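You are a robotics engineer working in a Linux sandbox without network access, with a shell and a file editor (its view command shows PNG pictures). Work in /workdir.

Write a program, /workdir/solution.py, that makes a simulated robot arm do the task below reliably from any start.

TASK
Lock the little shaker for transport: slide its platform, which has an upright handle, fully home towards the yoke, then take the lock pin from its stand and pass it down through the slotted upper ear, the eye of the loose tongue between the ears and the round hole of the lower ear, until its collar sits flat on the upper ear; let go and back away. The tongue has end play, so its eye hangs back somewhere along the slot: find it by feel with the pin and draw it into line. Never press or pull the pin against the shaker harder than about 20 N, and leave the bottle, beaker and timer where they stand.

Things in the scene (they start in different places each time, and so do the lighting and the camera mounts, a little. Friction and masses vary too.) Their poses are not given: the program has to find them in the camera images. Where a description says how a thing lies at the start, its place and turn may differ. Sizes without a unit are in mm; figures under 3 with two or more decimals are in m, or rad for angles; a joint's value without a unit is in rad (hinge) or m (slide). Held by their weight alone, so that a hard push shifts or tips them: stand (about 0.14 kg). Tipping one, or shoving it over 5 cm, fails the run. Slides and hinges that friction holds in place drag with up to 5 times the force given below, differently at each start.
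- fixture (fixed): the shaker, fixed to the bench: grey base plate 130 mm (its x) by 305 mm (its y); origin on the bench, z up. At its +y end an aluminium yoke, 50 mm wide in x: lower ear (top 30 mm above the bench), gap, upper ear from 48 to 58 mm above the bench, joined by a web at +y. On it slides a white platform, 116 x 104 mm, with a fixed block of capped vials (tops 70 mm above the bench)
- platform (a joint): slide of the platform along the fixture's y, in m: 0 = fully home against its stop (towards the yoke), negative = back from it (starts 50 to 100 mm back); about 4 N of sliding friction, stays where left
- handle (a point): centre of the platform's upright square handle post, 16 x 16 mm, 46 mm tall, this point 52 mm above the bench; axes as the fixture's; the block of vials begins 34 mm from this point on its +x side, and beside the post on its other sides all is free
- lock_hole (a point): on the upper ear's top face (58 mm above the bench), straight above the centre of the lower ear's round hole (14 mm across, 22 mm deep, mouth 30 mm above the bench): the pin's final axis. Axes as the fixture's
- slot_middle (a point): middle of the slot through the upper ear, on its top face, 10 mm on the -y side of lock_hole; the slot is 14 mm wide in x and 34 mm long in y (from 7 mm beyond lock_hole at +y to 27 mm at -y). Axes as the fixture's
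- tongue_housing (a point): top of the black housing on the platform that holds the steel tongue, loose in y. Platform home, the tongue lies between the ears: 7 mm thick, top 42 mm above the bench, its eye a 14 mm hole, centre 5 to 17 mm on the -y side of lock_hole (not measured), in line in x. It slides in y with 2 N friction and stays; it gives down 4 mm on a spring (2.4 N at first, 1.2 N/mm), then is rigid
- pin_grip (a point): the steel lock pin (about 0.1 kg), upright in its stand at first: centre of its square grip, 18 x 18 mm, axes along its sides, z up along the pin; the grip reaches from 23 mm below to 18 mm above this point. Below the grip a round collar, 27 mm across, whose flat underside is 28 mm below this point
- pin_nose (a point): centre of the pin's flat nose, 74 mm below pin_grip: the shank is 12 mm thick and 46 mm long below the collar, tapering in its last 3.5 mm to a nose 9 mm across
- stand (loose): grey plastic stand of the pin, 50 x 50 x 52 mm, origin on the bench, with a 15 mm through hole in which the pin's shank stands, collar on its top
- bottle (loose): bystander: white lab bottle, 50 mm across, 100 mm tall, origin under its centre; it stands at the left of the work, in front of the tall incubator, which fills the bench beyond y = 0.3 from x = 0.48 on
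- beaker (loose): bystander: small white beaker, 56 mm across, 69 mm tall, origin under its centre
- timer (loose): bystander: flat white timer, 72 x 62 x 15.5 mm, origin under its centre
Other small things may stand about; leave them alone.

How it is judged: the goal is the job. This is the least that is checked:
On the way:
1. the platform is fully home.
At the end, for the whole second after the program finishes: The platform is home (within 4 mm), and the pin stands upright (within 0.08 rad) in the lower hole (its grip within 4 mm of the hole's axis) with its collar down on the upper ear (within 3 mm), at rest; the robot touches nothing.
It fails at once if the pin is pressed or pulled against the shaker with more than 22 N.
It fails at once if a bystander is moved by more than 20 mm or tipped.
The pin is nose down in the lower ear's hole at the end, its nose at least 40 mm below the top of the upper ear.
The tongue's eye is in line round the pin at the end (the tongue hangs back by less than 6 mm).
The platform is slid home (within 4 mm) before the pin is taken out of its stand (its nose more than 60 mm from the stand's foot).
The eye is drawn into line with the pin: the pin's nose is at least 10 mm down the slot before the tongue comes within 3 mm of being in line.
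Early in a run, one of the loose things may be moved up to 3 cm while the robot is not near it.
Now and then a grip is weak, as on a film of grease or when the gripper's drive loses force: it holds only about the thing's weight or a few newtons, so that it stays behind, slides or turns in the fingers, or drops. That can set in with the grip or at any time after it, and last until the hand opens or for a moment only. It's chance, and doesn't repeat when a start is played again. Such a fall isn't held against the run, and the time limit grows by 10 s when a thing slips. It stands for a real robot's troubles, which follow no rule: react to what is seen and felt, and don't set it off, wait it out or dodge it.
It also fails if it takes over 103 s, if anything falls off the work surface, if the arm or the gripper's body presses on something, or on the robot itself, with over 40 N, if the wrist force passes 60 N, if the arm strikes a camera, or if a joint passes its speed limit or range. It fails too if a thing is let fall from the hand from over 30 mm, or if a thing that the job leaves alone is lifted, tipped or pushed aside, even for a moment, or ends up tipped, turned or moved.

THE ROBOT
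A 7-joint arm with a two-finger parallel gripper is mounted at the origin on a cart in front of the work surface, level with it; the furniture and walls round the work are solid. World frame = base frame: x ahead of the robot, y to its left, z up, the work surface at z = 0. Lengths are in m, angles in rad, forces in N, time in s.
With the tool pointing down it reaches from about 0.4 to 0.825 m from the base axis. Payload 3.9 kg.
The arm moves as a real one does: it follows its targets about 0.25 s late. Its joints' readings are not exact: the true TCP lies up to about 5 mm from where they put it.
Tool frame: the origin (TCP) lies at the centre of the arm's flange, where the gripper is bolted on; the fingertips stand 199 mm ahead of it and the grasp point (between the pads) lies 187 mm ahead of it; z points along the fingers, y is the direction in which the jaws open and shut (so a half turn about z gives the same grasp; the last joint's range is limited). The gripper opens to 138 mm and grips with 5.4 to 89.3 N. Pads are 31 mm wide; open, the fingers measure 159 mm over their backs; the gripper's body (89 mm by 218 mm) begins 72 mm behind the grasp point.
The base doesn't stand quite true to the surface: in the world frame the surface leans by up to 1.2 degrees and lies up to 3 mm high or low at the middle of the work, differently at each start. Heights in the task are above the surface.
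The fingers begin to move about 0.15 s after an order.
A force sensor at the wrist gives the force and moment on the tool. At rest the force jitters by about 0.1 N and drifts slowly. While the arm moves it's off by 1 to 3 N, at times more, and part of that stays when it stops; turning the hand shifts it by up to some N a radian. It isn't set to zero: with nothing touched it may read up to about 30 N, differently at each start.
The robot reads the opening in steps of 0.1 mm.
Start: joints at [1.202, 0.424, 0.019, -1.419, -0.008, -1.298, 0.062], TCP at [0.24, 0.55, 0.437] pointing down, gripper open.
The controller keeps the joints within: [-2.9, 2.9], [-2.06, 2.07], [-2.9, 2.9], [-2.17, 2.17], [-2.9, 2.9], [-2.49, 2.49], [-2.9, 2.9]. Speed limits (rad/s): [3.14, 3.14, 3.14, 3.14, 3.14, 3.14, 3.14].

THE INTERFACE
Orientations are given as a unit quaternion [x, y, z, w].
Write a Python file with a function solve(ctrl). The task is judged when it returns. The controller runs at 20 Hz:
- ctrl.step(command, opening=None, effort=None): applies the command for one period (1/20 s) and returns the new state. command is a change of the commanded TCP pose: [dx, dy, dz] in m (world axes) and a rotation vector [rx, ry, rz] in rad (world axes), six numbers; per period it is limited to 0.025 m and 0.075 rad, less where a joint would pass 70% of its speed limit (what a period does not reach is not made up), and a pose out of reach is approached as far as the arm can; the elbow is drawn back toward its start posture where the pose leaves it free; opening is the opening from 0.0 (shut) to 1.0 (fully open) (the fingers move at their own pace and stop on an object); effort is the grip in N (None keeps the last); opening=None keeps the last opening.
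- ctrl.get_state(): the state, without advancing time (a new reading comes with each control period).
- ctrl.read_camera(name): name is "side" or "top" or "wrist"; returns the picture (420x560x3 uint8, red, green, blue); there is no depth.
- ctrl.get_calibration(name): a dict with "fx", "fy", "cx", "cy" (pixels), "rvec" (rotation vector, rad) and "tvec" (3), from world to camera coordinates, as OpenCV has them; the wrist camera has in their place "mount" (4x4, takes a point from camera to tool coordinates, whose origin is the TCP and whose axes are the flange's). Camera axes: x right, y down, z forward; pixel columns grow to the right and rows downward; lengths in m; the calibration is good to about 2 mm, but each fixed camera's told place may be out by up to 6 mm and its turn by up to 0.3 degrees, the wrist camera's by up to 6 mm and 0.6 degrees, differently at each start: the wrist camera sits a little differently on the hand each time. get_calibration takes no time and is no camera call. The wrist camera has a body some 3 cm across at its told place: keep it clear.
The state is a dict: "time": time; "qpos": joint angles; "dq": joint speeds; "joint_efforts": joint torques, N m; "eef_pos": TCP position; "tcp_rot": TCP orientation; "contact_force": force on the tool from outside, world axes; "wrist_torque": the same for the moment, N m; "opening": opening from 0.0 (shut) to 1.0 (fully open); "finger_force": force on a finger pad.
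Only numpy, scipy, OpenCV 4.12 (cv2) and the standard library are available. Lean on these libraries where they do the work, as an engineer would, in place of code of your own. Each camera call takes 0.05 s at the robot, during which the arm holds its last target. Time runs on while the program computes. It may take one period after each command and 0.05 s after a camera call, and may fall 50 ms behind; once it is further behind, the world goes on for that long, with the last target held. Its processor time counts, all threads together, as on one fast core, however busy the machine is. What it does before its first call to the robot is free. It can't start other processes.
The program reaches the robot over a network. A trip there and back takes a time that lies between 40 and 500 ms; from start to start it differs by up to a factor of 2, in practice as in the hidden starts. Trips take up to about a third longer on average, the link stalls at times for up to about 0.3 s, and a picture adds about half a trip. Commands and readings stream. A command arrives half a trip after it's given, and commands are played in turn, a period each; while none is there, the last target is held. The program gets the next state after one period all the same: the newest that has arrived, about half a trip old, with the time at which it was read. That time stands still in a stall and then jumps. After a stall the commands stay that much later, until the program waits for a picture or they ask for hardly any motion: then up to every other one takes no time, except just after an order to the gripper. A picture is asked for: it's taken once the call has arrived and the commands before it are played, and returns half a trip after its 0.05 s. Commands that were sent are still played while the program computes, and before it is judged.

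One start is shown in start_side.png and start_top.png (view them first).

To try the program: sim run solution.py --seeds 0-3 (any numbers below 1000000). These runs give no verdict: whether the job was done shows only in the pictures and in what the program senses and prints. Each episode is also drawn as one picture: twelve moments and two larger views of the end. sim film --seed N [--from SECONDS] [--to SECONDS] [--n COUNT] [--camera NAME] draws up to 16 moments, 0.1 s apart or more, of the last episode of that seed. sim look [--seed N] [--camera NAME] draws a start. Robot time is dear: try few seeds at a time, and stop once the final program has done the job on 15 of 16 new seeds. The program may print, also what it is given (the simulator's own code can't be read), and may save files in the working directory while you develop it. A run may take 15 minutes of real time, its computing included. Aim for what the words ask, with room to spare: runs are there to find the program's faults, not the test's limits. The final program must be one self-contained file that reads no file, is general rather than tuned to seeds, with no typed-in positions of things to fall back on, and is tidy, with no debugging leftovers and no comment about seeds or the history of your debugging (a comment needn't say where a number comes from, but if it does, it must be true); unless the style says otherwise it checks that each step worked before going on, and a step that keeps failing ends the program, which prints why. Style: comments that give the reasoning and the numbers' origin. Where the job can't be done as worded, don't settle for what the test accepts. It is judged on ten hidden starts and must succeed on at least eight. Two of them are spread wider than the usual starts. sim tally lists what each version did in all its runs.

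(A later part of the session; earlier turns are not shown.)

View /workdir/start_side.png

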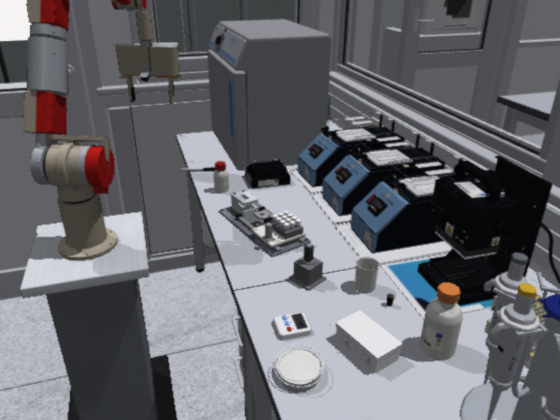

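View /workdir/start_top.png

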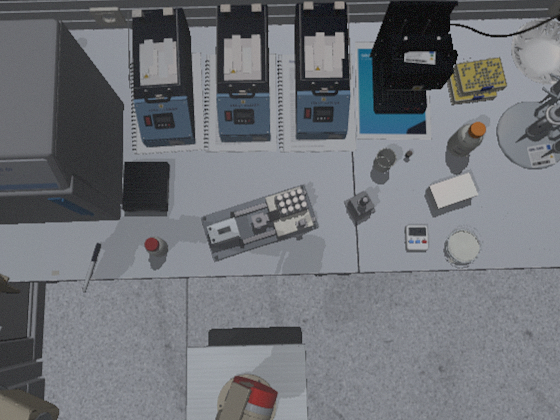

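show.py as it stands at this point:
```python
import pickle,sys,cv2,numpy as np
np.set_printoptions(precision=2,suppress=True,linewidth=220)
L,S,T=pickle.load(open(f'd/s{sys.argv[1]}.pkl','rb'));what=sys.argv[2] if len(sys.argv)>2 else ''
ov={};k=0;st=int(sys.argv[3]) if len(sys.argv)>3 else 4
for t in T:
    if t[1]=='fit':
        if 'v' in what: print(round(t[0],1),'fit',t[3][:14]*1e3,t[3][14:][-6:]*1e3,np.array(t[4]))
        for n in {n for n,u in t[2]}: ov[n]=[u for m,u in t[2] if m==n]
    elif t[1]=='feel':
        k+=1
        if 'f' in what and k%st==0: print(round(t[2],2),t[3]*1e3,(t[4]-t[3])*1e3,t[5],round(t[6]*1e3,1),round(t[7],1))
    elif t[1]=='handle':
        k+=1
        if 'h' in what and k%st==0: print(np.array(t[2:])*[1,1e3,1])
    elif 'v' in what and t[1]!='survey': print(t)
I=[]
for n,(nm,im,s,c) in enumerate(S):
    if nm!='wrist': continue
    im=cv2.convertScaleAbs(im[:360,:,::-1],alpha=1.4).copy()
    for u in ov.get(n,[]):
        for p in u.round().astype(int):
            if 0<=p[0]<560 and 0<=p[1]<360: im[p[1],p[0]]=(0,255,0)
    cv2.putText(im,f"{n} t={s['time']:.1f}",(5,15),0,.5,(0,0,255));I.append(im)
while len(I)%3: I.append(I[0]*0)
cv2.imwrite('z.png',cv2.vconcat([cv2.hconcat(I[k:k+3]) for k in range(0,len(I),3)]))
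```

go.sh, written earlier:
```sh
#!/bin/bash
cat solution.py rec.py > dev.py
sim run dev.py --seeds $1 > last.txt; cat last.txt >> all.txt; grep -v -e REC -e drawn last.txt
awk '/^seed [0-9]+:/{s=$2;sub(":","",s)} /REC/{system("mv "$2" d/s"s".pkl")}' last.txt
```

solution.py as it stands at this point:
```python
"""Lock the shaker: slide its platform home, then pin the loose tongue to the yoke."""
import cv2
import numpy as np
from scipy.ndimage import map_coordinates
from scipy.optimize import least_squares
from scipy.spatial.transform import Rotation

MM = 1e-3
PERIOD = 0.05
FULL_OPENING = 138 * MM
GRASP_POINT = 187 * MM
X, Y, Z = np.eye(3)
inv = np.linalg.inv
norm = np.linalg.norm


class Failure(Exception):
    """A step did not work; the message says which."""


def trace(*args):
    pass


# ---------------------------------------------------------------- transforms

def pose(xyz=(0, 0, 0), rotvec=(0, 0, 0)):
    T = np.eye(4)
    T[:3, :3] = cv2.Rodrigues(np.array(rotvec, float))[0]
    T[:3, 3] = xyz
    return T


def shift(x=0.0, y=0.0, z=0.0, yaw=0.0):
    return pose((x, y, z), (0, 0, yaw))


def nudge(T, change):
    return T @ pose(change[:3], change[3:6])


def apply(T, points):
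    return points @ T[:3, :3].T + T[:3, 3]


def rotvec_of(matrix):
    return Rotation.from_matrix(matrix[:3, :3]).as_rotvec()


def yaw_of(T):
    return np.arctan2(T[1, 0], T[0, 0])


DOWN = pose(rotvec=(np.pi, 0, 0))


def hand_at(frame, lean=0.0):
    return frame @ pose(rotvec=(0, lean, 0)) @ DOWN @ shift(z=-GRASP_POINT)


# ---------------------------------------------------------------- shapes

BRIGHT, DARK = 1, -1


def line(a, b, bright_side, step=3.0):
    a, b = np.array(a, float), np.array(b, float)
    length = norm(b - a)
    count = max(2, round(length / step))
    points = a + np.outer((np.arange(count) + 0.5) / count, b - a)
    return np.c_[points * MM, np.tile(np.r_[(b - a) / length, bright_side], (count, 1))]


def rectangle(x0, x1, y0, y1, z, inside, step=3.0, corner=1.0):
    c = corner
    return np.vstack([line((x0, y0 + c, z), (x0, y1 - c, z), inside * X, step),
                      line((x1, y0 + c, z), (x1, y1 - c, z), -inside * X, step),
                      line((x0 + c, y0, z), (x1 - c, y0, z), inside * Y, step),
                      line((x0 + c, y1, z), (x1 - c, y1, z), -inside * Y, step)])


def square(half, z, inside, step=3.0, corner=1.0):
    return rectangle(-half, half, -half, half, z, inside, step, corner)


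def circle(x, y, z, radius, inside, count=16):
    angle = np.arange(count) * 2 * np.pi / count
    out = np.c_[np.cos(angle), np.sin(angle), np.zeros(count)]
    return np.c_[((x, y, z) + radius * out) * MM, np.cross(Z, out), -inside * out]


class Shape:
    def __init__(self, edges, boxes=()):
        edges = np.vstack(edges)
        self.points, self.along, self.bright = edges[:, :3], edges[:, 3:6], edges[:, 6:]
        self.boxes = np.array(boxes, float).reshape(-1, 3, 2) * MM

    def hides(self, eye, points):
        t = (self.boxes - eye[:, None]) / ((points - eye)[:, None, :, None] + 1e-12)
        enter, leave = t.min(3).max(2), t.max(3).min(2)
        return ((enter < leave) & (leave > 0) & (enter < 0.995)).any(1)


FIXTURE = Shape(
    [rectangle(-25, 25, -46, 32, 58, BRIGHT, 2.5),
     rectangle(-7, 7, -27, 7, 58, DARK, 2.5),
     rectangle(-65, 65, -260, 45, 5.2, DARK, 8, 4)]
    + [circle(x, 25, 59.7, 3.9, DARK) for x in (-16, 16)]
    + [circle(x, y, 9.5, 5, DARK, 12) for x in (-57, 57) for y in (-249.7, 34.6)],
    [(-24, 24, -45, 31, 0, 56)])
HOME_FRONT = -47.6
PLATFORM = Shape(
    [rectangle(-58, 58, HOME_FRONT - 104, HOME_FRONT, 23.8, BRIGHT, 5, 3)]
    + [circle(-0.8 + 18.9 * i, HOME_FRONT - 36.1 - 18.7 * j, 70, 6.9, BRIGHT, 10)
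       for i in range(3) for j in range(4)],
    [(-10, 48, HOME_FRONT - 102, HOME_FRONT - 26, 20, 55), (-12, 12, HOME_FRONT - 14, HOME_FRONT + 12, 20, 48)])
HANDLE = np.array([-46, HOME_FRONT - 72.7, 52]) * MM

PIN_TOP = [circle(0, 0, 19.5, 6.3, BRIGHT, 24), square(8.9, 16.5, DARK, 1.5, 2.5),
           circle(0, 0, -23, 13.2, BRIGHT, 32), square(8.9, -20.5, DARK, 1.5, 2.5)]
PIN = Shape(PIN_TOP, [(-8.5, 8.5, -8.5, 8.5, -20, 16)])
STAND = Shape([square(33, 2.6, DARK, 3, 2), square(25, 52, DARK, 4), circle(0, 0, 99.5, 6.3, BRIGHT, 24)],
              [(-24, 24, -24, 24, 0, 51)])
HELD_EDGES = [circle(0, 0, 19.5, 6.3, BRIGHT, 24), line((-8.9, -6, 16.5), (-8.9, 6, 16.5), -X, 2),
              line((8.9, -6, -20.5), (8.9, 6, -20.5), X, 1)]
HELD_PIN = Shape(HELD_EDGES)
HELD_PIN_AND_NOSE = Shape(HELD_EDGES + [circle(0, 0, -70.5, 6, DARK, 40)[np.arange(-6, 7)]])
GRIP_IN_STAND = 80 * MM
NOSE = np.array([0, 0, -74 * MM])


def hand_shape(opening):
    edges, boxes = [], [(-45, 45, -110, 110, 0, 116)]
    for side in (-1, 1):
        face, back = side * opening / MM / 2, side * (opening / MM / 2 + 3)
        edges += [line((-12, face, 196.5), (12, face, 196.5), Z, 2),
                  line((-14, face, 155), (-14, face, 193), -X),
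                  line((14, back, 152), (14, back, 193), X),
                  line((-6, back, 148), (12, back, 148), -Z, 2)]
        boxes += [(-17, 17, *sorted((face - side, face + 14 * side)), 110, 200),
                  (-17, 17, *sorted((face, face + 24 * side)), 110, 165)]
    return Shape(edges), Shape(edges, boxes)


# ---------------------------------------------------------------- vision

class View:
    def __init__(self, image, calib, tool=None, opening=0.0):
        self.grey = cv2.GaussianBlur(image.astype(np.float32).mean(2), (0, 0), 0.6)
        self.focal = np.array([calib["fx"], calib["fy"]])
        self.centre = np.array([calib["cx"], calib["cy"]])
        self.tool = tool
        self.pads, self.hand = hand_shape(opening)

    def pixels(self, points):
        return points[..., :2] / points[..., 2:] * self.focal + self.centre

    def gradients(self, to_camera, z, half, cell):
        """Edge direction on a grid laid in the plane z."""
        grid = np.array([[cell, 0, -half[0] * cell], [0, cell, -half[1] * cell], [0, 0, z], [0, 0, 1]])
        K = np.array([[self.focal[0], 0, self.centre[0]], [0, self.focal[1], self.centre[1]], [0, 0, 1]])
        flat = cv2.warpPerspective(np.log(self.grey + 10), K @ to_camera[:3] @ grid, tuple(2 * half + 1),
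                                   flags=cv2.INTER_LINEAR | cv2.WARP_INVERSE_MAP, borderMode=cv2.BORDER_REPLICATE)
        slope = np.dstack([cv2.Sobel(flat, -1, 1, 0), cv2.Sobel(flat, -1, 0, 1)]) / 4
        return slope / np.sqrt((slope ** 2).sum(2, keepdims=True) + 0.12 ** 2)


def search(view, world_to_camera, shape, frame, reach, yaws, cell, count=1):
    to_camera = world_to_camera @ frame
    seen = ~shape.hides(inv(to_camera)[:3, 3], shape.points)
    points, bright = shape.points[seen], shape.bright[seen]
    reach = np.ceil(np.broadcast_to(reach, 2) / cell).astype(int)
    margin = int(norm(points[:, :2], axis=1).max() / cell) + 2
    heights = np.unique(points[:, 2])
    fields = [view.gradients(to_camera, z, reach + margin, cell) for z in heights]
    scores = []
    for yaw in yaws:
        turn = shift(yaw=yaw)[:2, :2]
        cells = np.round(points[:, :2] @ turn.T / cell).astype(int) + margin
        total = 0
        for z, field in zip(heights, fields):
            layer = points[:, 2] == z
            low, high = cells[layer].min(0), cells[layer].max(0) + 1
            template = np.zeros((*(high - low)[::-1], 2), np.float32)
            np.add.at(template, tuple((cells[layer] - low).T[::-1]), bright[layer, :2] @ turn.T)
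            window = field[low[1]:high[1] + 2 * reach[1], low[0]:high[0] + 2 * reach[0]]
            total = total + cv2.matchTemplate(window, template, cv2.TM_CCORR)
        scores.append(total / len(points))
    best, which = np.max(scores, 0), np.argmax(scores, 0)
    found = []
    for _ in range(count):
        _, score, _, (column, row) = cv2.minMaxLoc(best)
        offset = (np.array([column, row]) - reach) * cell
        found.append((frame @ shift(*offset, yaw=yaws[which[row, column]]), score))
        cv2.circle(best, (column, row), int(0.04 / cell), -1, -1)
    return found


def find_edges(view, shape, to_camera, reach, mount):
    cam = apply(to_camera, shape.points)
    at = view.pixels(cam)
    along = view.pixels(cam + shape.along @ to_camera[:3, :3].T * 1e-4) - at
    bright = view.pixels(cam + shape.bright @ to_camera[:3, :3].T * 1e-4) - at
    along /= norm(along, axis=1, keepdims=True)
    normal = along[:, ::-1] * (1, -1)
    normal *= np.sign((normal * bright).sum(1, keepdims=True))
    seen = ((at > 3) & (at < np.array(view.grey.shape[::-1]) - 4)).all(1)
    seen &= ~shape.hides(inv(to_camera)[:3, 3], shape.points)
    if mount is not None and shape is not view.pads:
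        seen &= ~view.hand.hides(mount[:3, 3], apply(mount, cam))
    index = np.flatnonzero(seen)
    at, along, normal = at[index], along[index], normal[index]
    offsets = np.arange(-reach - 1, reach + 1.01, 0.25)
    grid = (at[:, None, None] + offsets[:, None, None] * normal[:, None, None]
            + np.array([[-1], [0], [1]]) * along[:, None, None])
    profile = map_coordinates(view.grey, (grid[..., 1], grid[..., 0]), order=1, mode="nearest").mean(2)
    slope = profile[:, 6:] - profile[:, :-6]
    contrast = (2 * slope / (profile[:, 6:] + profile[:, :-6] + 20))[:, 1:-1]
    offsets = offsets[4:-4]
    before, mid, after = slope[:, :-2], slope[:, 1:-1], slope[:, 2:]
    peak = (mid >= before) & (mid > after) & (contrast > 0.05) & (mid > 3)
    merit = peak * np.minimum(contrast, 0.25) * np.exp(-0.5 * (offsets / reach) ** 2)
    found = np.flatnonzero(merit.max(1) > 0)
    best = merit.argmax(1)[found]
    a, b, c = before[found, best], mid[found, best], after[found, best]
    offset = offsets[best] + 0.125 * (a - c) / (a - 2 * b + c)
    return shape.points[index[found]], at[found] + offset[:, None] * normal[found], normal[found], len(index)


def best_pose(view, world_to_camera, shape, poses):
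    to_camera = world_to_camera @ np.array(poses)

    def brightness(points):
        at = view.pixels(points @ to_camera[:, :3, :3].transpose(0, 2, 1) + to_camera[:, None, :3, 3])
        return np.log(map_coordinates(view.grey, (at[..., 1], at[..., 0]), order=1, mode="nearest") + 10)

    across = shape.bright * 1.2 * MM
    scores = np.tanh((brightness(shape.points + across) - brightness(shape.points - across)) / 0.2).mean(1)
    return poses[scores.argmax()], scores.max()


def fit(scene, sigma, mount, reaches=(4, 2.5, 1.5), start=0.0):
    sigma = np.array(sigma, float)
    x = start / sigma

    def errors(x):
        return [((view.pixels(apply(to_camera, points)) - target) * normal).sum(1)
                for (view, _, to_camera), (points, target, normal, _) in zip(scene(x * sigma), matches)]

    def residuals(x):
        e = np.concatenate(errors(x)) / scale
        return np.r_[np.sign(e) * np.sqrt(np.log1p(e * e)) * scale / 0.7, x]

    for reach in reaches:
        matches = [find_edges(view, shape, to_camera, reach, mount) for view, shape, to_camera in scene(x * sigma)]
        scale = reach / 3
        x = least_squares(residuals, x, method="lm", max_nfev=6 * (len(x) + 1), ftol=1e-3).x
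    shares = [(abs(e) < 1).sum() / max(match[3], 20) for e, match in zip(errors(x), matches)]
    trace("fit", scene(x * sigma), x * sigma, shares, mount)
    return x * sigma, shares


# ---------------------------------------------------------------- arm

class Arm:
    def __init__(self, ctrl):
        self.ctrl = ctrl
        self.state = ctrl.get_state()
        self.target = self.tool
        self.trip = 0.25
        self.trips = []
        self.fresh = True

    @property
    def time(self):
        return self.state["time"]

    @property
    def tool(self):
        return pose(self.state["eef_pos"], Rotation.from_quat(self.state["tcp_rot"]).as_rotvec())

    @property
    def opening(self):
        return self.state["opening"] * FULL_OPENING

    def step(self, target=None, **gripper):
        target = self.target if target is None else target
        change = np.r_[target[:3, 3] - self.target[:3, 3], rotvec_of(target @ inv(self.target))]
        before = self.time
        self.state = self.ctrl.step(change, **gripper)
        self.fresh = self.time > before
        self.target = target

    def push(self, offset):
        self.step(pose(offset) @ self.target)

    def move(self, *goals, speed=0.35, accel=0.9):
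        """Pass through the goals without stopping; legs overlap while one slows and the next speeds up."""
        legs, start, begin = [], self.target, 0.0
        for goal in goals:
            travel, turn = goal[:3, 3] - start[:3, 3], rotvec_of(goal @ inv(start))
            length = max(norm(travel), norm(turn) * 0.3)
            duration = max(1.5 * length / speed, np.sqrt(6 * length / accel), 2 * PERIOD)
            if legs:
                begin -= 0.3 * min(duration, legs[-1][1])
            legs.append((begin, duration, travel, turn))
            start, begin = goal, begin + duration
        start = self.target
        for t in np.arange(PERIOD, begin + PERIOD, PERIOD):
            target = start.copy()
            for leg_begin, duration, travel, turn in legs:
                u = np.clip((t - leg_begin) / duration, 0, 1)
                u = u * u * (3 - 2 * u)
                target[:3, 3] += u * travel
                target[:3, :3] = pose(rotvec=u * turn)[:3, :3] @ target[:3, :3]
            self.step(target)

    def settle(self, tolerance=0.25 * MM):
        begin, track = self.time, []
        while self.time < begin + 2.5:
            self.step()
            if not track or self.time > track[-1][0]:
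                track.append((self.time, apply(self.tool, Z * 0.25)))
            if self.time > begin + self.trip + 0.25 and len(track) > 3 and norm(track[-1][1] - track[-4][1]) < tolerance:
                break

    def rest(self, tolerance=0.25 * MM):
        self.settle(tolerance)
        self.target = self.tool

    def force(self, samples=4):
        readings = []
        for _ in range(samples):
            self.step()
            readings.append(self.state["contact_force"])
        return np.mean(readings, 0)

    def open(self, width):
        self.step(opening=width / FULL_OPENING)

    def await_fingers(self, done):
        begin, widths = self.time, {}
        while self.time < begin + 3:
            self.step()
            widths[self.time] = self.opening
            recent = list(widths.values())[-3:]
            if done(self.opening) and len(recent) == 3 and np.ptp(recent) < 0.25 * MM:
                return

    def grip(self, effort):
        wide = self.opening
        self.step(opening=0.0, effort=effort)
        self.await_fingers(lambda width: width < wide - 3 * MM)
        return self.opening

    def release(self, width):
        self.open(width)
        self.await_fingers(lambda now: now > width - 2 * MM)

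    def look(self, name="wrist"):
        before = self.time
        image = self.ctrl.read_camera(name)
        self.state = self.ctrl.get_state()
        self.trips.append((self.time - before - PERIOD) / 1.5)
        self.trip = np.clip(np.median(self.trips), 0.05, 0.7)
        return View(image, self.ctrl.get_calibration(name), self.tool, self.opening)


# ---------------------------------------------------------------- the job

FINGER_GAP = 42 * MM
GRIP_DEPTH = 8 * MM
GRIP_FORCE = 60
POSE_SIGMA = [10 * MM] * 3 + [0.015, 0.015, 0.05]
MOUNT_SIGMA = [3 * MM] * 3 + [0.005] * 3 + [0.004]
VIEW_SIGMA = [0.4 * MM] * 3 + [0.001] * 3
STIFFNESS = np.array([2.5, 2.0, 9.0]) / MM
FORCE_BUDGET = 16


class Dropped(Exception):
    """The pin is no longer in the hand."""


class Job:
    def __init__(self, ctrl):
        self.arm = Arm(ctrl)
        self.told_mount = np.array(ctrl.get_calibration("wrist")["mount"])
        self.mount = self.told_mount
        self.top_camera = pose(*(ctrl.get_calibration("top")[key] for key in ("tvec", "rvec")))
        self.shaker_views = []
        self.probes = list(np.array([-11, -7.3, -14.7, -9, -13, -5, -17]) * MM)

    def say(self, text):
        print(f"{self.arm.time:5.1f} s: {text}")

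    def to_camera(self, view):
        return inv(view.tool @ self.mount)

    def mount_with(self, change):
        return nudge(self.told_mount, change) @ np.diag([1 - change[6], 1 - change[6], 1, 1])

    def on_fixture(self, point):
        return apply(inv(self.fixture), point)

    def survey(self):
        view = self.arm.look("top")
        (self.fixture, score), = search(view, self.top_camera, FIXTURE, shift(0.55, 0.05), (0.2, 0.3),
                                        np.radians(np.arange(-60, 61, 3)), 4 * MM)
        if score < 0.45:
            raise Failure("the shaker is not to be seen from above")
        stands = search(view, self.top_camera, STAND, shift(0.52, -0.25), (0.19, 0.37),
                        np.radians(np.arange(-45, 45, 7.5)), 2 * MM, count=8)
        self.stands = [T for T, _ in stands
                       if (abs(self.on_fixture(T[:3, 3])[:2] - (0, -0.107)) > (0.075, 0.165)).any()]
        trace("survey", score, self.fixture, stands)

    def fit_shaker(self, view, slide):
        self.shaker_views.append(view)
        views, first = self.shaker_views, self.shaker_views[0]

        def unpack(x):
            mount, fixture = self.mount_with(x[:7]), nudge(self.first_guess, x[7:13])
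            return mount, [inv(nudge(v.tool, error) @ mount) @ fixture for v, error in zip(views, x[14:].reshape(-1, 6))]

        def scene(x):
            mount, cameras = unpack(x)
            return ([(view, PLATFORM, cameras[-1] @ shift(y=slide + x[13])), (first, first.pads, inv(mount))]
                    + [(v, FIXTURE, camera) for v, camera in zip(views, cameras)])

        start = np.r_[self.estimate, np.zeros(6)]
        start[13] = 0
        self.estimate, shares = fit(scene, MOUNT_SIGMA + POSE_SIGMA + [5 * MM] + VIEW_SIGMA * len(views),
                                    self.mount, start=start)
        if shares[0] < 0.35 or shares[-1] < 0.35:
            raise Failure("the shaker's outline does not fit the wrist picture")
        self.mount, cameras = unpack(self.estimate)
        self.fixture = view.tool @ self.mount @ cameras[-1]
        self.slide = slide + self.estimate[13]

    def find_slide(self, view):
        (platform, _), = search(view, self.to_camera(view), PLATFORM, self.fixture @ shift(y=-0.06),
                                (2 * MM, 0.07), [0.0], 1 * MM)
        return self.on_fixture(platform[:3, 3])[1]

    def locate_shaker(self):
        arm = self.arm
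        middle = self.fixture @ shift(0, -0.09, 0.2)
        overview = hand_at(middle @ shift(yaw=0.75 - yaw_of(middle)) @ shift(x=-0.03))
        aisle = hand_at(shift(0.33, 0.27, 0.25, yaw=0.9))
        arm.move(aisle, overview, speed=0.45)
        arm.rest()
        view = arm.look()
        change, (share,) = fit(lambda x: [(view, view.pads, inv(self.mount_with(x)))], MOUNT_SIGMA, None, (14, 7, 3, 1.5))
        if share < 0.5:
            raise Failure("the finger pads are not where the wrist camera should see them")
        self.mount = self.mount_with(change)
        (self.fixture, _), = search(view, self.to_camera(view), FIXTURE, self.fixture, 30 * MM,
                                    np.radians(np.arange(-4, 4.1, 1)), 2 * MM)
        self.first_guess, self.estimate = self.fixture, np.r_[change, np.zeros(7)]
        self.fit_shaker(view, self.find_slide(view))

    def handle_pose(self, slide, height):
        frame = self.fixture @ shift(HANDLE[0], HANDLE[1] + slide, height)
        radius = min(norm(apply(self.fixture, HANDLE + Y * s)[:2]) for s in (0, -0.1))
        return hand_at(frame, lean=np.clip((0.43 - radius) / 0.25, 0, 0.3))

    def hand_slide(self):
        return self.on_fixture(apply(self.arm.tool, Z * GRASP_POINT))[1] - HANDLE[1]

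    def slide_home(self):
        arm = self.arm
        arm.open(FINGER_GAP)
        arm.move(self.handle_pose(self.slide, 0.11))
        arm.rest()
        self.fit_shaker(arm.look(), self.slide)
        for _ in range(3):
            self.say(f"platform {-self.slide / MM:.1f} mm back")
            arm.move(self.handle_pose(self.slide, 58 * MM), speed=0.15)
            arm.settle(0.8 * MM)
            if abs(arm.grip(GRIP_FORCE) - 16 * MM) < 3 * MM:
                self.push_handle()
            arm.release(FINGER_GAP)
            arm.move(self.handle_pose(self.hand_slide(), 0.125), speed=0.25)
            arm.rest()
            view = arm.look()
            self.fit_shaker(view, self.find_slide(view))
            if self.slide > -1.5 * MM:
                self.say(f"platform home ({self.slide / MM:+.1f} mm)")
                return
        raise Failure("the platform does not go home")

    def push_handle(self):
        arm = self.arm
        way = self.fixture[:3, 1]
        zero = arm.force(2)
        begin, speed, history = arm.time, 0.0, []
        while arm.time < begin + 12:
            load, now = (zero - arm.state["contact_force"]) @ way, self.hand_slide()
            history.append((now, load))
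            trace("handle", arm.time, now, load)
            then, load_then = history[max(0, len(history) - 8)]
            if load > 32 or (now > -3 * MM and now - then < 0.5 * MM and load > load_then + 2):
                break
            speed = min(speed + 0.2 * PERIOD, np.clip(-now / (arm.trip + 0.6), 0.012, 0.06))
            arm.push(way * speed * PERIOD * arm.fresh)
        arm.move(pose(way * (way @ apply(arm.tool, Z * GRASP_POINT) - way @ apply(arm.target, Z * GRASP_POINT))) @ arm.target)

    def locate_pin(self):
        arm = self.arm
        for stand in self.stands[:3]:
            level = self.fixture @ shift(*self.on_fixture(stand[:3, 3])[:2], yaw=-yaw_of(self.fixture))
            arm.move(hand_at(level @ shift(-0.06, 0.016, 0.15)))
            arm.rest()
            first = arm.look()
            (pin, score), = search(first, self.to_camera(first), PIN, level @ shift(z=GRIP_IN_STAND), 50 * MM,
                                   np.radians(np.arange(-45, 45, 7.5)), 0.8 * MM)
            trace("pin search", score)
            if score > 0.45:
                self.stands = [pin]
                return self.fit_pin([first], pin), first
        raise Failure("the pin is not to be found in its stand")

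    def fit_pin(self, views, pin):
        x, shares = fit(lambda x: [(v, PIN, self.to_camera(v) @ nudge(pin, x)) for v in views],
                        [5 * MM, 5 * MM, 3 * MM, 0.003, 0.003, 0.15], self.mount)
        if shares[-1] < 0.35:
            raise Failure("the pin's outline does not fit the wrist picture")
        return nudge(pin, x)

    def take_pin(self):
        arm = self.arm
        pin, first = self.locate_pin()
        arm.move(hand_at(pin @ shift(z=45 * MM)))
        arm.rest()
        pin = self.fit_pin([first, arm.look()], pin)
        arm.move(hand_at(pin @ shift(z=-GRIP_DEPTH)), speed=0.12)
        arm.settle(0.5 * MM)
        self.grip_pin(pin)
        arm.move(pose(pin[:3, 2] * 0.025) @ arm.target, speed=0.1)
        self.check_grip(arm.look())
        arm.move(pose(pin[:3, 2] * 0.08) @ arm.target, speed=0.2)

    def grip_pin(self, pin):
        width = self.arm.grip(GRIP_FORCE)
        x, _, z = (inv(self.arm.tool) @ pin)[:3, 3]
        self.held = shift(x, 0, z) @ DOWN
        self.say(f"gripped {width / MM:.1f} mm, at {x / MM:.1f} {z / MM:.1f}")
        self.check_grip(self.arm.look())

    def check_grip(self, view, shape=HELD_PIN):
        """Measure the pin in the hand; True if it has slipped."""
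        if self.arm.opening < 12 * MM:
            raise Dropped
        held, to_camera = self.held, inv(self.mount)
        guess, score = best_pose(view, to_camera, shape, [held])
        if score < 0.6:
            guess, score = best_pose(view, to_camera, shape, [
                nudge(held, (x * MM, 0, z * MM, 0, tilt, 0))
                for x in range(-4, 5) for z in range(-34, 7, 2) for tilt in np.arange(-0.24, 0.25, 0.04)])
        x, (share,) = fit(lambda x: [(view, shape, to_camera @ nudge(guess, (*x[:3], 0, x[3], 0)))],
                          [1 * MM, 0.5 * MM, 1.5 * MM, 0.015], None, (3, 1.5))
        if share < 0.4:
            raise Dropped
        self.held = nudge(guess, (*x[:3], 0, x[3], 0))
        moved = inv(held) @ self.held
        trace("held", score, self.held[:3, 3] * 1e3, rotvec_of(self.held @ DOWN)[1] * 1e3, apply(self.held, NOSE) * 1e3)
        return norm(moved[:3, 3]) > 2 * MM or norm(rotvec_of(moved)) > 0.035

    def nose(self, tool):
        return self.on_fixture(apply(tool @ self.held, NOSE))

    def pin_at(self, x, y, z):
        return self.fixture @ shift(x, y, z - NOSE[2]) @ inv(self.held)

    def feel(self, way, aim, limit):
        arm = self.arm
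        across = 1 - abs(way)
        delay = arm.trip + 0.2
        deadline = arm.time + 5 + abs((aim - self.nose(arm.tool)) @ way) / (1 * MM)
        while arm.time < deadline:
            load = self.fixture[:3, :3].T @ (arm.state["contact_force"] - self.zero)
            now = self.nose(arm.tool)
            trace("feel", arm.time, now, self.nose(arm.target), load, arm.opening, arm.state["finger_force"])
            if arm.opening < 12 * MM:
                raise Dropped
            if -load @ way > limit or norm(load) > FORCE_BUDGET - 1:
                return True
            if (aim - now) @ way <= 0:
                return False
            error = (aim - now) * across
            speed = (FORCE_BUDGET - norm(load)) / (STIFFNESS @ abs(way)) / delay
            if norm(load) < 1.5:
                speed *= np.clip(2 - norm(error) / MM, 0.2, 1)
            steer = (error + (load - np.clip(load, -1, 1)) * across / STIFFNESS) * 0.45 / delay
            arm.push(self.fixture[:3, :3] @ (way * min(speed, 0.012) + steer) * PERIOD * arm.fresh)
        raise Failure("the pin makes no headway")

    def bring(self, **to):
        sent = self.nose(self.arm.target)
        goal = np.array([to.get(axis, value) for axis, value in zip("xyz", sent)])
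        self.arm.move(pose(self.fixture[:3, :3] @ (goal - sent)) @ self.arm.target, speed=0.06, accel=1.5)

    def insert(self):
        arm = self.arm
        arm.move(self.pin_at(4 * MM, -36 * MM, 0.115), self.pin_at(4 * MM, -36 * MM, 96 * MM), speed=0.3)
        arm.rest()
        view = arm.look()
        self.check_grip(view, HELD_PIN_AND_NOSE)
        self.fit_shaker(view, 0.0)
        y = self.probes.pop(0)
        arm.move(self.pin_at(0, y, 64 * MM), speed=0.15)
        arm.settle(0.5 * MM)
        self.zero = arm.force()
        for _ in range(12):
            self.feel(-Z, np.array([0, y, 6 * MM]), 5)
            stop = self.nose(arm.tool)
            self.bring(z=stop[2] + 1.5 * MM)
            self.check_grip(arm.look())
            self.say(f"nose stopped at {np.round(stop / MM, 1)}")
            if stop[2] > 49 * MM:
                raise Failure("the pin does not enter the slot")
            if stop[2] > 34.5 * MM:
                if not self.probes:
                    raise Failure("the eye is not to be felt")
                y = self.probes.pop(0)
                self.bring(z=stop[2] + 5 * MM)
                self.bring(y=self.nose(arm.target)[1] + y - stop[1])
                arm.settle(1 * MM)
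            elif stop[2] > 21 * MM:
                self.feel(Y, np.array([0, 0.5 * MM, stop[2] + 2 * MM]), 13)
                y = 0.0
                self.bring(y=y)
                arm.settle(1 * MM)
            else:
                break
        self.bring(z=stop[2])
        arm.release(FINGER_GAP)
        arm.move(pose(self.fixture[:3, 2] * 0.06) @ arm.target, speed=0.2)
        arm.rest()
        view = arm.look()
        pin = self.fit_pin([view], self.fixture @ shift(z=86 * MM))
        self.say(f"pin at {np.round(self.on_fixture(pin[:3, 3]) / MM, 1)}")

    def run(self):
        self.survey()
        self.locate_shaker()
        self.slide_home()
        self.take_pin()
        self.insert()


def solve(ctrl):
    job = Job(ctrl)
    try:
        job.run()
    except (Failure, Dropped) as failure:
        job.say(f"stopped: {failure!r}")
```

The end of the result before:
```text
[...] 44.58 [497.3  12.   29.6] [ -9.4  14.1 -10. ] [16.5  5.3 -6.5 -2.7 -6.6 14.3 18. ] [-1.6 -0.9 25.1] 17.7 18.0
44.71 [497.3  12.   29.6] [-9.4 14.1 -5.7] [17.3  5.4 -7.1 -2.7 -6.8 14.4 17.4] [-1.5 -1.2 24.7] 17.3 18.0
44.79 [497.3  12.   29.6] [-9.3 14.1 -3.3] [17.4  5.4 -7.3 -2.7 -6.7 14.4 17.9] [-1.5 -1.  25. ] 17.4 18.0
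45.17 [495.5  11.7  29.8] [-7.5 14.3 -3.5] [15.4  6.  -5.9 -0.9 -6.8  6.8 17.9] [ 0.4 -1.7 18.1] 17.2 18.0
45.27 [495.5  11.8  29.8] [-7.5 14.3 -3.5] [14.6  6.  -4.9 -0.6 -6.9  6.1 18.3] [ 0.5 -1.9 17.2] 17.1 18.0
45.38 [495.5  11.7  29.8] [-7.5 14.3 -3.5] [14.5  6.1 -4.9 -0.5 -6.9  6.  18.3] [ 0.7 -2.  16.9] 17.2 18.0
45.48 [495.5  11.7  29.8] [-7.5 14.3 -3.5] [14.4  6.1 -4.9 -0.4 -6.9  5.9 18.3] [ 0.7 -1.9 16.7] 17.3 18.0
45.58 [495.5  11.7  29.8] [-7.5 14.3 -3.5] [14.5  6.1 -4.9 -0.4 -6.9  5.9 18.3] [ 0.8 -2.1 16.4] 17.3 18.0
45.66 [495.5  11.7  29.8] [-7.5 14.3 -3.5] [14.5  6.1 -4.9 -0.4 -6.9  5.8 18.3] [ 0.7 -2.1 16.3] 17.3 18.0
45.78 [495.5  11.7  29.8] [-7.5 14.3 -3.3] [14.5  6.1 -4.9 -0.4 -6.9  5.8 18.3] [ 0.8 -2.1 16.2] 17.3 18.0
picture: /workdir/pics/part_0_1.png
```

```bash
cd /workdir; python3 - <<'E'
s=open('solution.py').read()
s=s.replace("GRIP_DEPTH = 8 * MM","GRIP_DEPTH = 11 * MM")
s=s.replace("self.probes = list(np.array([-11, -7.3, -14.7, -9, -13, -5, -17]) * MM)","self.probes = list(np.array([-14.7, -11, -7.3, -4.5, -9, -13, -17.5]) * MM)")
i=s.index("    def take_pin(self):");j=s.index("    def run(self):")
s=s[:i]+'''    def take_pin(self):
        arm = self.arm
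        pin, first = self.locate_pin()
        up = pin[:3, 2]
        for _ in range(4):
            arm.move(hand_at(pin @ shift(z=45 * MM)))
            arm.rest()
            view = arm.look()
            pin = self.fit_pin([first, view] if first else [view], pin)
            arm.move(hand_at(pin @ shift(z=-GRIP_DEPTH)), speed=0.12)
            arm.settle(0.5 * MM)
            if self.grip_pin(pin):
                arm.move(pose(up * 0.025) @ arm.target, speed=0.1)
                arm.settle(2 * MM)
                slid = self.slid_by(arm.look())
                if slid < 3.5 * MM and not self.grip_is_weak():
                    arm.move(pose(up * 0.08) @ arm.target, speed=0.2)
                    return
                self.say("the grip is weak: setting the pin down to grip it anew")
                arm.move(pose(-up * max(0.023 - slid, 0)) @ arm.target, speed=0.05)
                arm.settle(2 * MM)
            arm.release(FINGER_GAP)
            first = None
        raise Failure("the pin cannot be gripped")

    def grip_pin(self, pin):
        width = self.arm.grip(GRIP_FORCE)
        placed = inv(self.arm.tool) @ pin
        self.held = pose(placed[:3, 3] * (1, 0, 1), Y * np.arctan2(-placed[0, 2], -placed[2, 2])) @ DOWN
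        self.say(f"gripped {width / MM:.1f} mm, at {np.round(placed[:3, 3] / MM, 1)}")
        return abs(width - 18 * MM) < 1.5 * MM

    def grip_is_weak(self):
        return self.arm.state["finger_force"] < 0.7 * GRIP_FORCE

    def slid_by(self, view):
        """How far the pin has slid down out of the fingers since it was last measured."""
        if self.arm.opening < 12 * MM:
            return np.inf
        slid, score = best_pose(view, inv(self.mount), HELD_PIN,
                                [self.held @ shift(x * MM, 0, z * MM) for x in (-1, 0, 1) for z in range(-36, 37)])
        slid = -(inv(self.held) @ slid)[2, 3]
        trace("slid", score, slid * 1e3)
        return slid

    def measure_held_pin(self, view):
        if self.arm.opening < 12 * MM:
            raise Dropped
        shape, to_camera = HELD_PIN_AND_NOSE, inv(self.mount)
        guess, score = best_pose(view, to_camera, shape, [self.held])
        if score < 0.55:
            guess, _ = best_pose(view, to_camera, shape, [
                nudge(self.held, (x * MM, 0, z * MM, 0, tilt, 0))
                for x in range(-4, 5) for z in range(-34, 7, 2) for tilt in np.arange(-0.24, 0.25, 0.03)])
        x, (share,) = fit(lambda x: [(view, shape, to_camera @ nudge(guess, (*x[:3], 0, x[3], 0)))],
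                          [1 * MM, 0.5 * MM, 1 * MM, 0.008], None, (3, 1.5))
        if share < 0.4:
            raise Failure("the pin cannot be made out in the hand")
        trace("before", self.held[:3, 3] * 1e3, rotvec_of(self.held @ DOWN)[1] * 1e3, apply(self.held, NOSE) * 1e3)
        self.held = nudge(guess, (*x[:3], 0, x[3], 0))
        trace("held", score, self.held[:3, 3] * 1e3, rotvec_of(self.held @ DOWN)[1] * 1e3, apply(self.held, NOSE) * 1e3)

    def nose(self):
        return self.on_fixture(apply(self.arm.tool @ self.held, NOSE))

    def pin_at(self, x, y, z):
        return self.fixture @ shift(x, y, z - NOSE[2]) @ inv(self.held)

    def steer(self, aim, driven, done, patience=6):
        arm = self.arm
        delay = arm.trip + 0.22
        deadline = arm.time + patience
        while arm.time < deadline:
            load = self.fixture[:3, :3].T @ (arm.state["contact_force"] - self.zero)
            now = self.nose()
            trace("feel", arm.time, now, self.on_fixture(apply(arm.target @ self.held, NOSE)), load, arm.opening, arm.state["finger_force"])
            if arm.opening < 12 * MM:
                raise Dropped
            if done(now, load):
                return now
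            error = aim - now + 2 * (1 - driven) * (load - np.clip(load, -1.2, 1.2)) / STIFFNESS
            speed = 0.5 * error / delay + 1.2 * MM * np.sign(error) * (abs(error) > 0.6 * MM)
            pace = np.minimum(max(FORCE_BUDGET - norm(load), 0) / STIFFNESS / delay, 0.012)
            pace[speed * load > 2 * abs(speed)] = 0.012
            arm.push(self.fixture[:3, :3] @ np.clip(speed, -pace, pace) * PERIOD * arm.fresh)
        raise Failure("the pin makes no headway")

    def jog(self, offset):
        self.arm.push(self.fixture[:3, :3] @ offset)

    def lower(self, y):
        stop = self.steer(np.array([0, y, 0]), Z, lambda now, load: now[2] < 5 * MM or norm(load) > 14
                          or load[2] > 4.5 + 0.3 * norm(load[:2]), patience=35)
        self.jog(3 * MM * Z)
        return stop

    def lift(self, start, height):
        self.jog(1.5 * MM * Z)
        self.steer(start + Z * height, Z, lambda now, load: now[2] > start[2] + height - 2 * MM and load[2] < 2)

    def draw(self, y, height):
        self.steer(np.array([0, y + 1 * MM, height]), Y, lambda now, load: now[1] > y or norm(load) > 13.5, patience=10)
        self.jog(-3 * MM * Y)
        self.steer(np.array([0, y, height]), 0 * Y, lambda now, load: norm(load) < 4)

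    def regrip(self, support):
        arm = self.arm
        self.say("the grip is weak or has slipped: gripping anew while the pin stands")
        here = self.nose()
        arm.release(27 * MM)
        self.held[2, 3] = GRASP_POINT - GRIP_DEPTH
        self.steer(np.r_[here[:2], support + 1 * MM], Z, lambda now, load: abs(now[2] - support - 1 * MM) < 1.5 * MM or load[2] > 4, 12)
        arm.grip(GRIP_FORCE)
        self.held[2, 3] += self.nose()[2] - support
        self.jog(3 * MM * Z)

    def insert(self):
        arm = self.arm
        arm.move(self.pin_at(4 * MM, -36 * MM, 0.115), self.pin_at(4 * MM, -36 * MM, 96 * MM), speed=0.3)
        arm.rest()
        view = arm.look()
        self.measure_held_pin(view)
        self.fit_shaker(view, 0.0)
        y, draw_to = self.probes.pop(0), 0.0
        arm.move(self.pin_at(0, y, 66 * MM), speed=0.15)
        arm.settle(1 * MM)
        self.zero = arm.force()
        for _ in range(14):
            stop = self.lower(y)
            self.say(f"nose stopped at {np.round(stop / MM, 1)}")
            slid = self.slid_by(arm.look())
            if abs(slid) > 4.5 * MM:
                self.held = self.held @ shift(z=-slid)
                stop[2] -= slid
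            if stop[2] < 20 * MM:
                break
            if stop[2] > 49 * MM:
                raise Failure("the pin does not enter the slot")
            on_tongue = stop[2] > 34 * MM
            self.lift(stop, 6 * MM if on_tongue else 3 * MM)
            if self.held[2, 3] > GRASP_POINT - GRIP_DEPTH + 5 * MM or (self.grip_is_weak() and not on_tongue):
                self.regrip(42 * MM if on_tongue else 30 * MM)
            elif on_tongue:
                if not self.probes:
                    raise Failure("the eye is not to be felt")
                y = self.probes.pop(0)
                self.steer(np.array([0, y, stop[2] + 5.5 * MM]), Y, lambda now, load: abs(now[1] - y) < 1.3 * MM or norm(load) > 6)
            else:
                self.draw(draw_to, stop[2] + 3 * MM)
                y, draw_to = draw_to, draw_to + 1.5 * MM
        else:
            raise Failure("the pin does not go down")
        arm.release(FINGER_GAP)
        arm.move(pose(self.fixture[:3, 2] * 0.06) @ arm.target, speed=0.2)
        arm.rest()
        view = arm.look()
        pin = self.fit_pin([view], self.fixture @ shift(z=86 * MM))
        self.say(f"pin at {np.round(self.on_fixture(pin[:3, 3]) / MM, 1)}")

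'''+s[j:]
open('solution.py','w').write(s)
E
cat >> rec.py <<'E'
    F=[(t[3][2],t[5]) for t in _T if t[1]=='feel']
    if F:
        z=_T[[t[1] for t in _T].index('feel')];t0=z[2];f0=np.mean([l[2]['contact_force'] for l in _L if t0-.2<=l[2]['time']<=t0],0)
        t1=[t for t in _T if t[1]=='feel'][-1][2]+1.5
        print('peak pin load %.1f'%max(norm(l[2]['contact_force']-f0) for l in _L if t0<l[2]['time']<t1),'trip %.2f'%np.median([_ for _ in _TR]))
_TR=[];_lk=Arm.look
def _look(s,*a):
    v=_lk(s,*a);_TR[:]=s.trips;return v
Arm.look=_look
E
./go.sh 1; python3 show.py 1 vf 5 | tail -n +6
```

```text
seed 1: ran (55.13 s, 1.12 s of it while the program computed)
  peaks (forces smoothed over 0.04 s; joint_speed as a share of its limit): {'wrist_N': 34.76, 'joint_speed': 0.26}
  printed:
      8.0 s: platform 52.1 mm back
     15.3 s: platform home (-0.1 mm)
     23.2 s: gripped 17.7 mm, at [  0.5   0.2 176. ]
     42.0 s: nose stopped at [  0.9 -10.3  29.7]
     51.0 s: nose stopped at [ 1.1 -0.  11.6]
     53.7 s: pin at [ 0.2  0.5 84.3]
    peak pin load 14.0 trip 0.16
1 run
18.5 fit [-0.25 -0.24  0.12 -0.95 -0.3  56.41] [] [0.78]
20.9 fit [ 0.03  0.05  0.58 -0.28 -0.13  1.69] [] [0.78 0.76]
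(24.275, 'slid', np.float32(0.93219537), np.float64(1.0000000000000286))
29.2 fit [0.23 0.06 0.43 3.86] [] [1.]
(29.25, 'before', array([  0.48,   0.  , 176.03]), np.float64(0.33502404308016215), array([  0.51,   0.  , 250.03]))
(29.25, 'held', np.float32(0.8578854), array([  0.71,  -0.06, 175.61]), np.float64(-3.522134540189058), array([  0.45,  -0.06, 249.61]))
29.2 fit [ 3.38 -1.22 -2.47  2.46  1.36  4.65  2.75 -0.29 -2.32  2.36  5.9  15.3  10.48 -0.08] [ 0.01  0.19 -0.23 -0.43  0.23 -0.28] [0.88 1.   0.87 0.85 0.8  0.88]
31.23 [ -0.24 -14.76  66.06] [ 0.24  0.06 -0.06] [-0.11  0.05  0.16] 17.7 60.0
31.49 [ -0.68 -14.69  65.78] [ 0.87  0.01 -0.92] [-0.25 -0.19  0.13] 17.7 60.0
31.73 [ -0.68 -14.58  65.19] [ 1.42 -0.12 -1.47] [-0.6  -0.04  0.32] 17.7 60.0
32.0 [ -0.49 -14.5   63.95] [ 1.55 -0.25 -1.37] [-0.3   0.14  0.11] 17.7 60.0
32.25 [ -0.26 -14.5   62.72] [ 1.45 -0.33 -1.28] [-0.48 -0.08  0.16] 17.7 60.0
32.49 [  0.09 -14.59  61.71] [ 1.14 -0.29 -1.4 ] [-0.4   0.32  0.32] 17.7 60.0
32.75 [  0.55 -14.72  60.72] [ 0.59 -0.18 -1.53] [-0.69 -0.06  0.64] 17.7 60.0
32.98 [  1.04 -14.85  59.93] [-0.38 -0.02 -1.86] [-0.41  0.01  0.67] 17.7 60.0
33.25 [  1.75 -15.06  59.24] [-1.82  0.26 -2.29] [-0.44 -0.14  0.69] 17.7 60.0
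33.5 [  2.64 -15.3   58.91] [-3.7   0.64 -3.08] [-0.57  0.06  0.3 ] 17.7 60.0
33.74 [  1.37 -15.12  57.26] [-3.62  0.86 -2.55] [-0.48  0.26 -0.01] 17.7 60.0
33.97 [ -0.94 -14.62  55.72] [-1.43  0.43 -2.15] [-0.02 -0.37 -0.02] 17.7 60.0
34.26 [ -1.65 -14.39  54.53] [ 0.08  0.11 -2.11] [-0.02 -0.18  0.73] 17.7 60.0
34.5 [ -1.38 -14.38  53.14] [ 0.6   0.   -1.85] [ 0.07 -0.27  0.44] 17.7 60.0
34.75 [ -1.42 -14.26  51.78] [ 1.4  -0.24 -1.61] [ 0.05 -0.34  0.26] 17.7 60.0
34.98 [ -1.42 -14.19  50.5 ] [ 2.16 -0.46 -1.46] [ 0.37 -0.32  0.56] 17.7 60.0
35.22 [ -1.39 -14.16  49.17] [ 2.89 -0.67 -1.24] [ 0.1  -0.06  0.6 ] 17.7 60.0
35.51 [ -1.33 -14.29  47.51] [ 3.58 -0.7  -0.71] [-0.17 -0.28  0.53] 17.7 60.0
35.73 [  0.38 -14.66  47.12] [ 2.46 -0.44 -1.44] [-0.31 -0.13  0.43] 17.7 60.0
36.0 [  0.75 -14.68  46.29] [ 1.63 -0.42 -1.72] [-0.67  0.04  0.66] 17.7 60.0
36.25 [  0.96 -14.96  45.35] [ 0.78 -0.13 -1.85] [-2.54  0.38  0.64] 17.7 60.0
36.49 [  1.18 -15.77  44.72] [-0.67  0.96 -2.12] [-4.61  0.54  0.7 ] 17.7 60.0
36.75 [  1.29 -18.32  44.5 ] [-2.53  4.44 -2.69] [-5.44  0.88  0.41] 17.7 60.0
37.0 [  1.23 -19.56  43.75] [-4.29  7.47 -2.7 ] [-4.53 -0.66  1.64] 17.7 60.0
37.25 [  0.91 -15.36  41.36] [-5.12  4.72 -1.24] [-1.03 -0.65  2.84] 17.7 60.0
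37.5 [  0.52 -12.31  40.13] [-5.28  1.3  -0.93] [ 0.91 -0.59  3.51] 17.7 60.0
37.74 [-1.4  -9.58 39.49] [-2.96 -2.82 -1.23] [ 2.61 -0.22 -0.48] 17.7 60.0
38.0 [-1.53 -7.34 39.25] [-1.69 -7.64 -1.95] [ 3.83  0.68 -0.14] 17.7 60.0
38.25 [ -1.66 -10.43  39.43] [ 0.16 -6.68 -2.94] [6.29 2.58 0.96] 17.7 60.0
38.51 [ -1.69 -11.35  39.25] [ 2.45 -6.59 -3.38] [6.95 4.89 3.77] 17.7 60.0
38.75 [ -1.63 -11.52  38.12] [ 4.68 -5.71 -2.69] [5.68 7.06 5.36] 17.7 60.1
38.92 [ -1.57 -11.54  37.5 ] [ 6.42 -4.43 -2.48] [4.23 7.48 5.53] 17.7 60.1
39.25 [ -1.47 -11.55  36.54] [ 6.57 -4.12 -1.6 ] [2.62 8.15 6.3 ] 17.7 60.1
39.5 [ -1.34 -11.49  36.24] [ 7.51 -2.58 -1.69] [2.   8.48 6.32] 17.7 60.1
39.76 [ -1.16 -11.26  35.82] [ 8.26 -1.26 -1.66] [1.71 7.53 5.77] 17.7 60.1
40.01 [ -1.09 -10.45  34.68] [ 8.65 -1.41 -0.81] [2.09 5.46 0.04] 17.7 60.0
40.25 [ -0.56 -10.33  34.09] [ 8.91 -2.1  -1.04] [0.37 3.32 0.98] 17.7 60.0
40.5 [  0.73 -10.27  32.69] [ 7.49 -3.1  -0.52] [-3.15  4.95  1.28] 17.7 60.0
40.74 [  0.74 -10.25  31.52] [ 6.36 -3.57 -0.06] [-3.59  5.2   1.42] 17.7 60.0
41.0 [  0.79 -10.26  31.08] [ 5.08 -3.65 -0.29] [-4.21  5.47  1.9 ] 17.7 60.0
41.26 [  0.86 -10.29  30.99] [ 3.53 -3.65 -0.81] [-5.44  5.66  2.09] 17.7 60.0
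41.46 [  0.93 -10.3   30.91] [ 1.63 -3.55 -1.27] [-6.51  5.94  2.48] 17.7 60.0
41.75 [  0.92 -10.3   30.2 ] [ 0.01 -3.22 -0.95] [-6.18  6.01  2.71] 17.7 60.0
42.01 [  0.87 -10.32  29.66] [-1.72 -3.01 -0.9 ] [-5.34  6.49  9.05] 17.7 60.0
(42.0417, 'slid', np.float32(0.95869625), np.float64(3.0000000000000027))
42.58 [  0.63 -10.37  29.72] [-1.76 -1.28  4.55] [-1.94  6.53  2.69] 17.7 60.0
42.86 [  0.39 -10.41  30.69] [-1.65  0.65  4.41] [-2.53  4.86 -0.99] 17.7 60.0
43.05 [  0.44 -10.29  32.09] [-2.28  2.93  3.6 ] [-1.6   3.18 -0.59] 17.7 60.0
43.3 [ -0.43 -10.25  35.29] [-1.54  5.89 -0.02] [ 0.11  1.55 -0.  ] 17.7 60.0
43.55 [-1.   -8.17 36.02] [-0.45  6.81 -1.86] [-0.25 -0.23  0.02] 17.7 60.0
43.8 [-1.11 -8.29 35.32] [-0.05  9.93 -2.26] [ 0.53 -0.66  0.1 ] 17.7 60.0
44.05 [-0.88 -4.07 34.82] [ 0.36  8.55 -2.77] [ 0.85 -2.    1.  ] 17.7 60.0
44.3 [-1.05  1.1  34.11] [ 1.02  1.48 -2.8 ] [ 1.01 -1.49  0.35] 17.7 60.0
44.51 [-0.84  1.11 33.95] [ 1.29  0.61 -3.41] [ 0.52 -3.42  0.45] 17.7 60.0
44.74 [-0.89  1.14 32.07] [ 1.91 -0.9  -2.43] [ 0.99 -3.84  0.3 ] 17.7 60.0
45.0 [-1.    1.13 29.66] [ 2.69 -2.55 -0.86] [ 1.82 -4.12  0.78] 17.7 60.0
45.25 [-1.16  1.   28.08] [ 3.65 -3.86 -0.15] [ 0.9  -3.15  1.02] 17.7 60.0
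45.5 [ 0.06  1.17 27.39] [ 2.76 -5.21 -0.41] [-0.64 -2.63  0.49] 17.7 60.0
45.75 [ 0.5   1.01 26.82] [ 2.29 -6.16 -0.81] [-1.73 -2.65  0.55] 17.7 60.0
45.99 [ 0.95 -0.3  25.85] [ 1.03 -5.42 -0.8 ] [-3.06  0.13  0.63] 17.7 60.0
46.25 [ 1.04 -0.65 25.33] [-0.41 -4.56 -1.13] [-5.84  0.88  1.2 ] 17.7 60.0
46.51 [ 1.12 -0.69 25.18] [-2.47 -3.94 -1.68] [-7.07  1.7   1.54] 17.7 60.0
46.75 [ 1.2  -0.8  25.08] [-4.89 -3.05 -2.17] [-8.31  2.44  1.77] 17.7 60.0
46.99 [ 1.11 -0.85 23.82] [-7.06 -1.93 -1.49] [-5.73  2.89  1.58] 17.7 60.0
47.25 [ 0.76 -0.93 22.09] [-8.26 -0.78 -0.52] [-2.65  2.33  1.15] 17.7 60.0
47.49 [-0.49 -1.34 21.8 ] [-7.26  0.52 -1.23] [0.5  2.25 0.24] 17.7 60.0
47.75 [-1.08 -1.19 22.2 ] [-5.65  1.43 -2.51] [ 6.3   2.22 -0.73] 17.7 60.0
47.99 [-1.06 -1.12 22.16] [-3.59  2.3  -3.14] [6.14 1.07 0.73] 17.7 60.0
48.24 [-1.03 -1.02 22.17] [-1.73  2.85 -3.88] [ 5.68 -0.05  0.41] 17.7 60.0
48.49 [-1.04 -0.76 22.19] [ 0.05  3.21 -4.65] [ 5.16 -0.93  0.76] 17.7 60.0
48.76 [-1.14  0.37 19.63] [ 1.96  2.19 -2.83] [ 5.52 -0.47  1.12] 17.7 60.0
49.0 [-1.23  0.6  18.02] [ 3.64  1.75 -2.03] [ 3.85 -1.67  1.49] 17.7 60.0
49.26 [-1.3   0.4  16.19] [ 4.89  1.29 -1.1 ] [ 1.76 -1.    0.78] 17.7 60.0
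49.5 [-0.25  0.95 15.09] [ 4.54  0.44 -1.08] [-0.24 -1.09  0.32] 17.7 60.0
49.75 [ 0.47  0.62 14.52] [ 3.77  0.21 -1.6 ] [-0.45 -1.04  0.65] 17.7 60.0
50.01 [ 0.82 -0.24 13.3 ] [ 3.03  0.74 -1.42] [-2.9   0.17  0.9 ] 17.7 60.0
50.26 [ 0.94 -0.21 12.36] [ 1.53  0.82 -1.32] [-5.97 -0.49  1.65] 17.7 60.0
50.49 [ 0.99 -0.13 12.1 ] [-0.54  0.8  -1.73] [-7.44 -0.55  2.25] 17.7 60.0
50.73 [ 1.05 -0.1  11.99] [-3.05  0.8  -2.17] [-9.09 -0.58  2.73] 17.7 60.0
(50.9583, 'slid', np.float32(0.94437915), np.float64(3.0000000000000027))
53.4 fit [ 0.23  0.54 -1.68  0.11  1.26 -0.83] [] [0.71]
```

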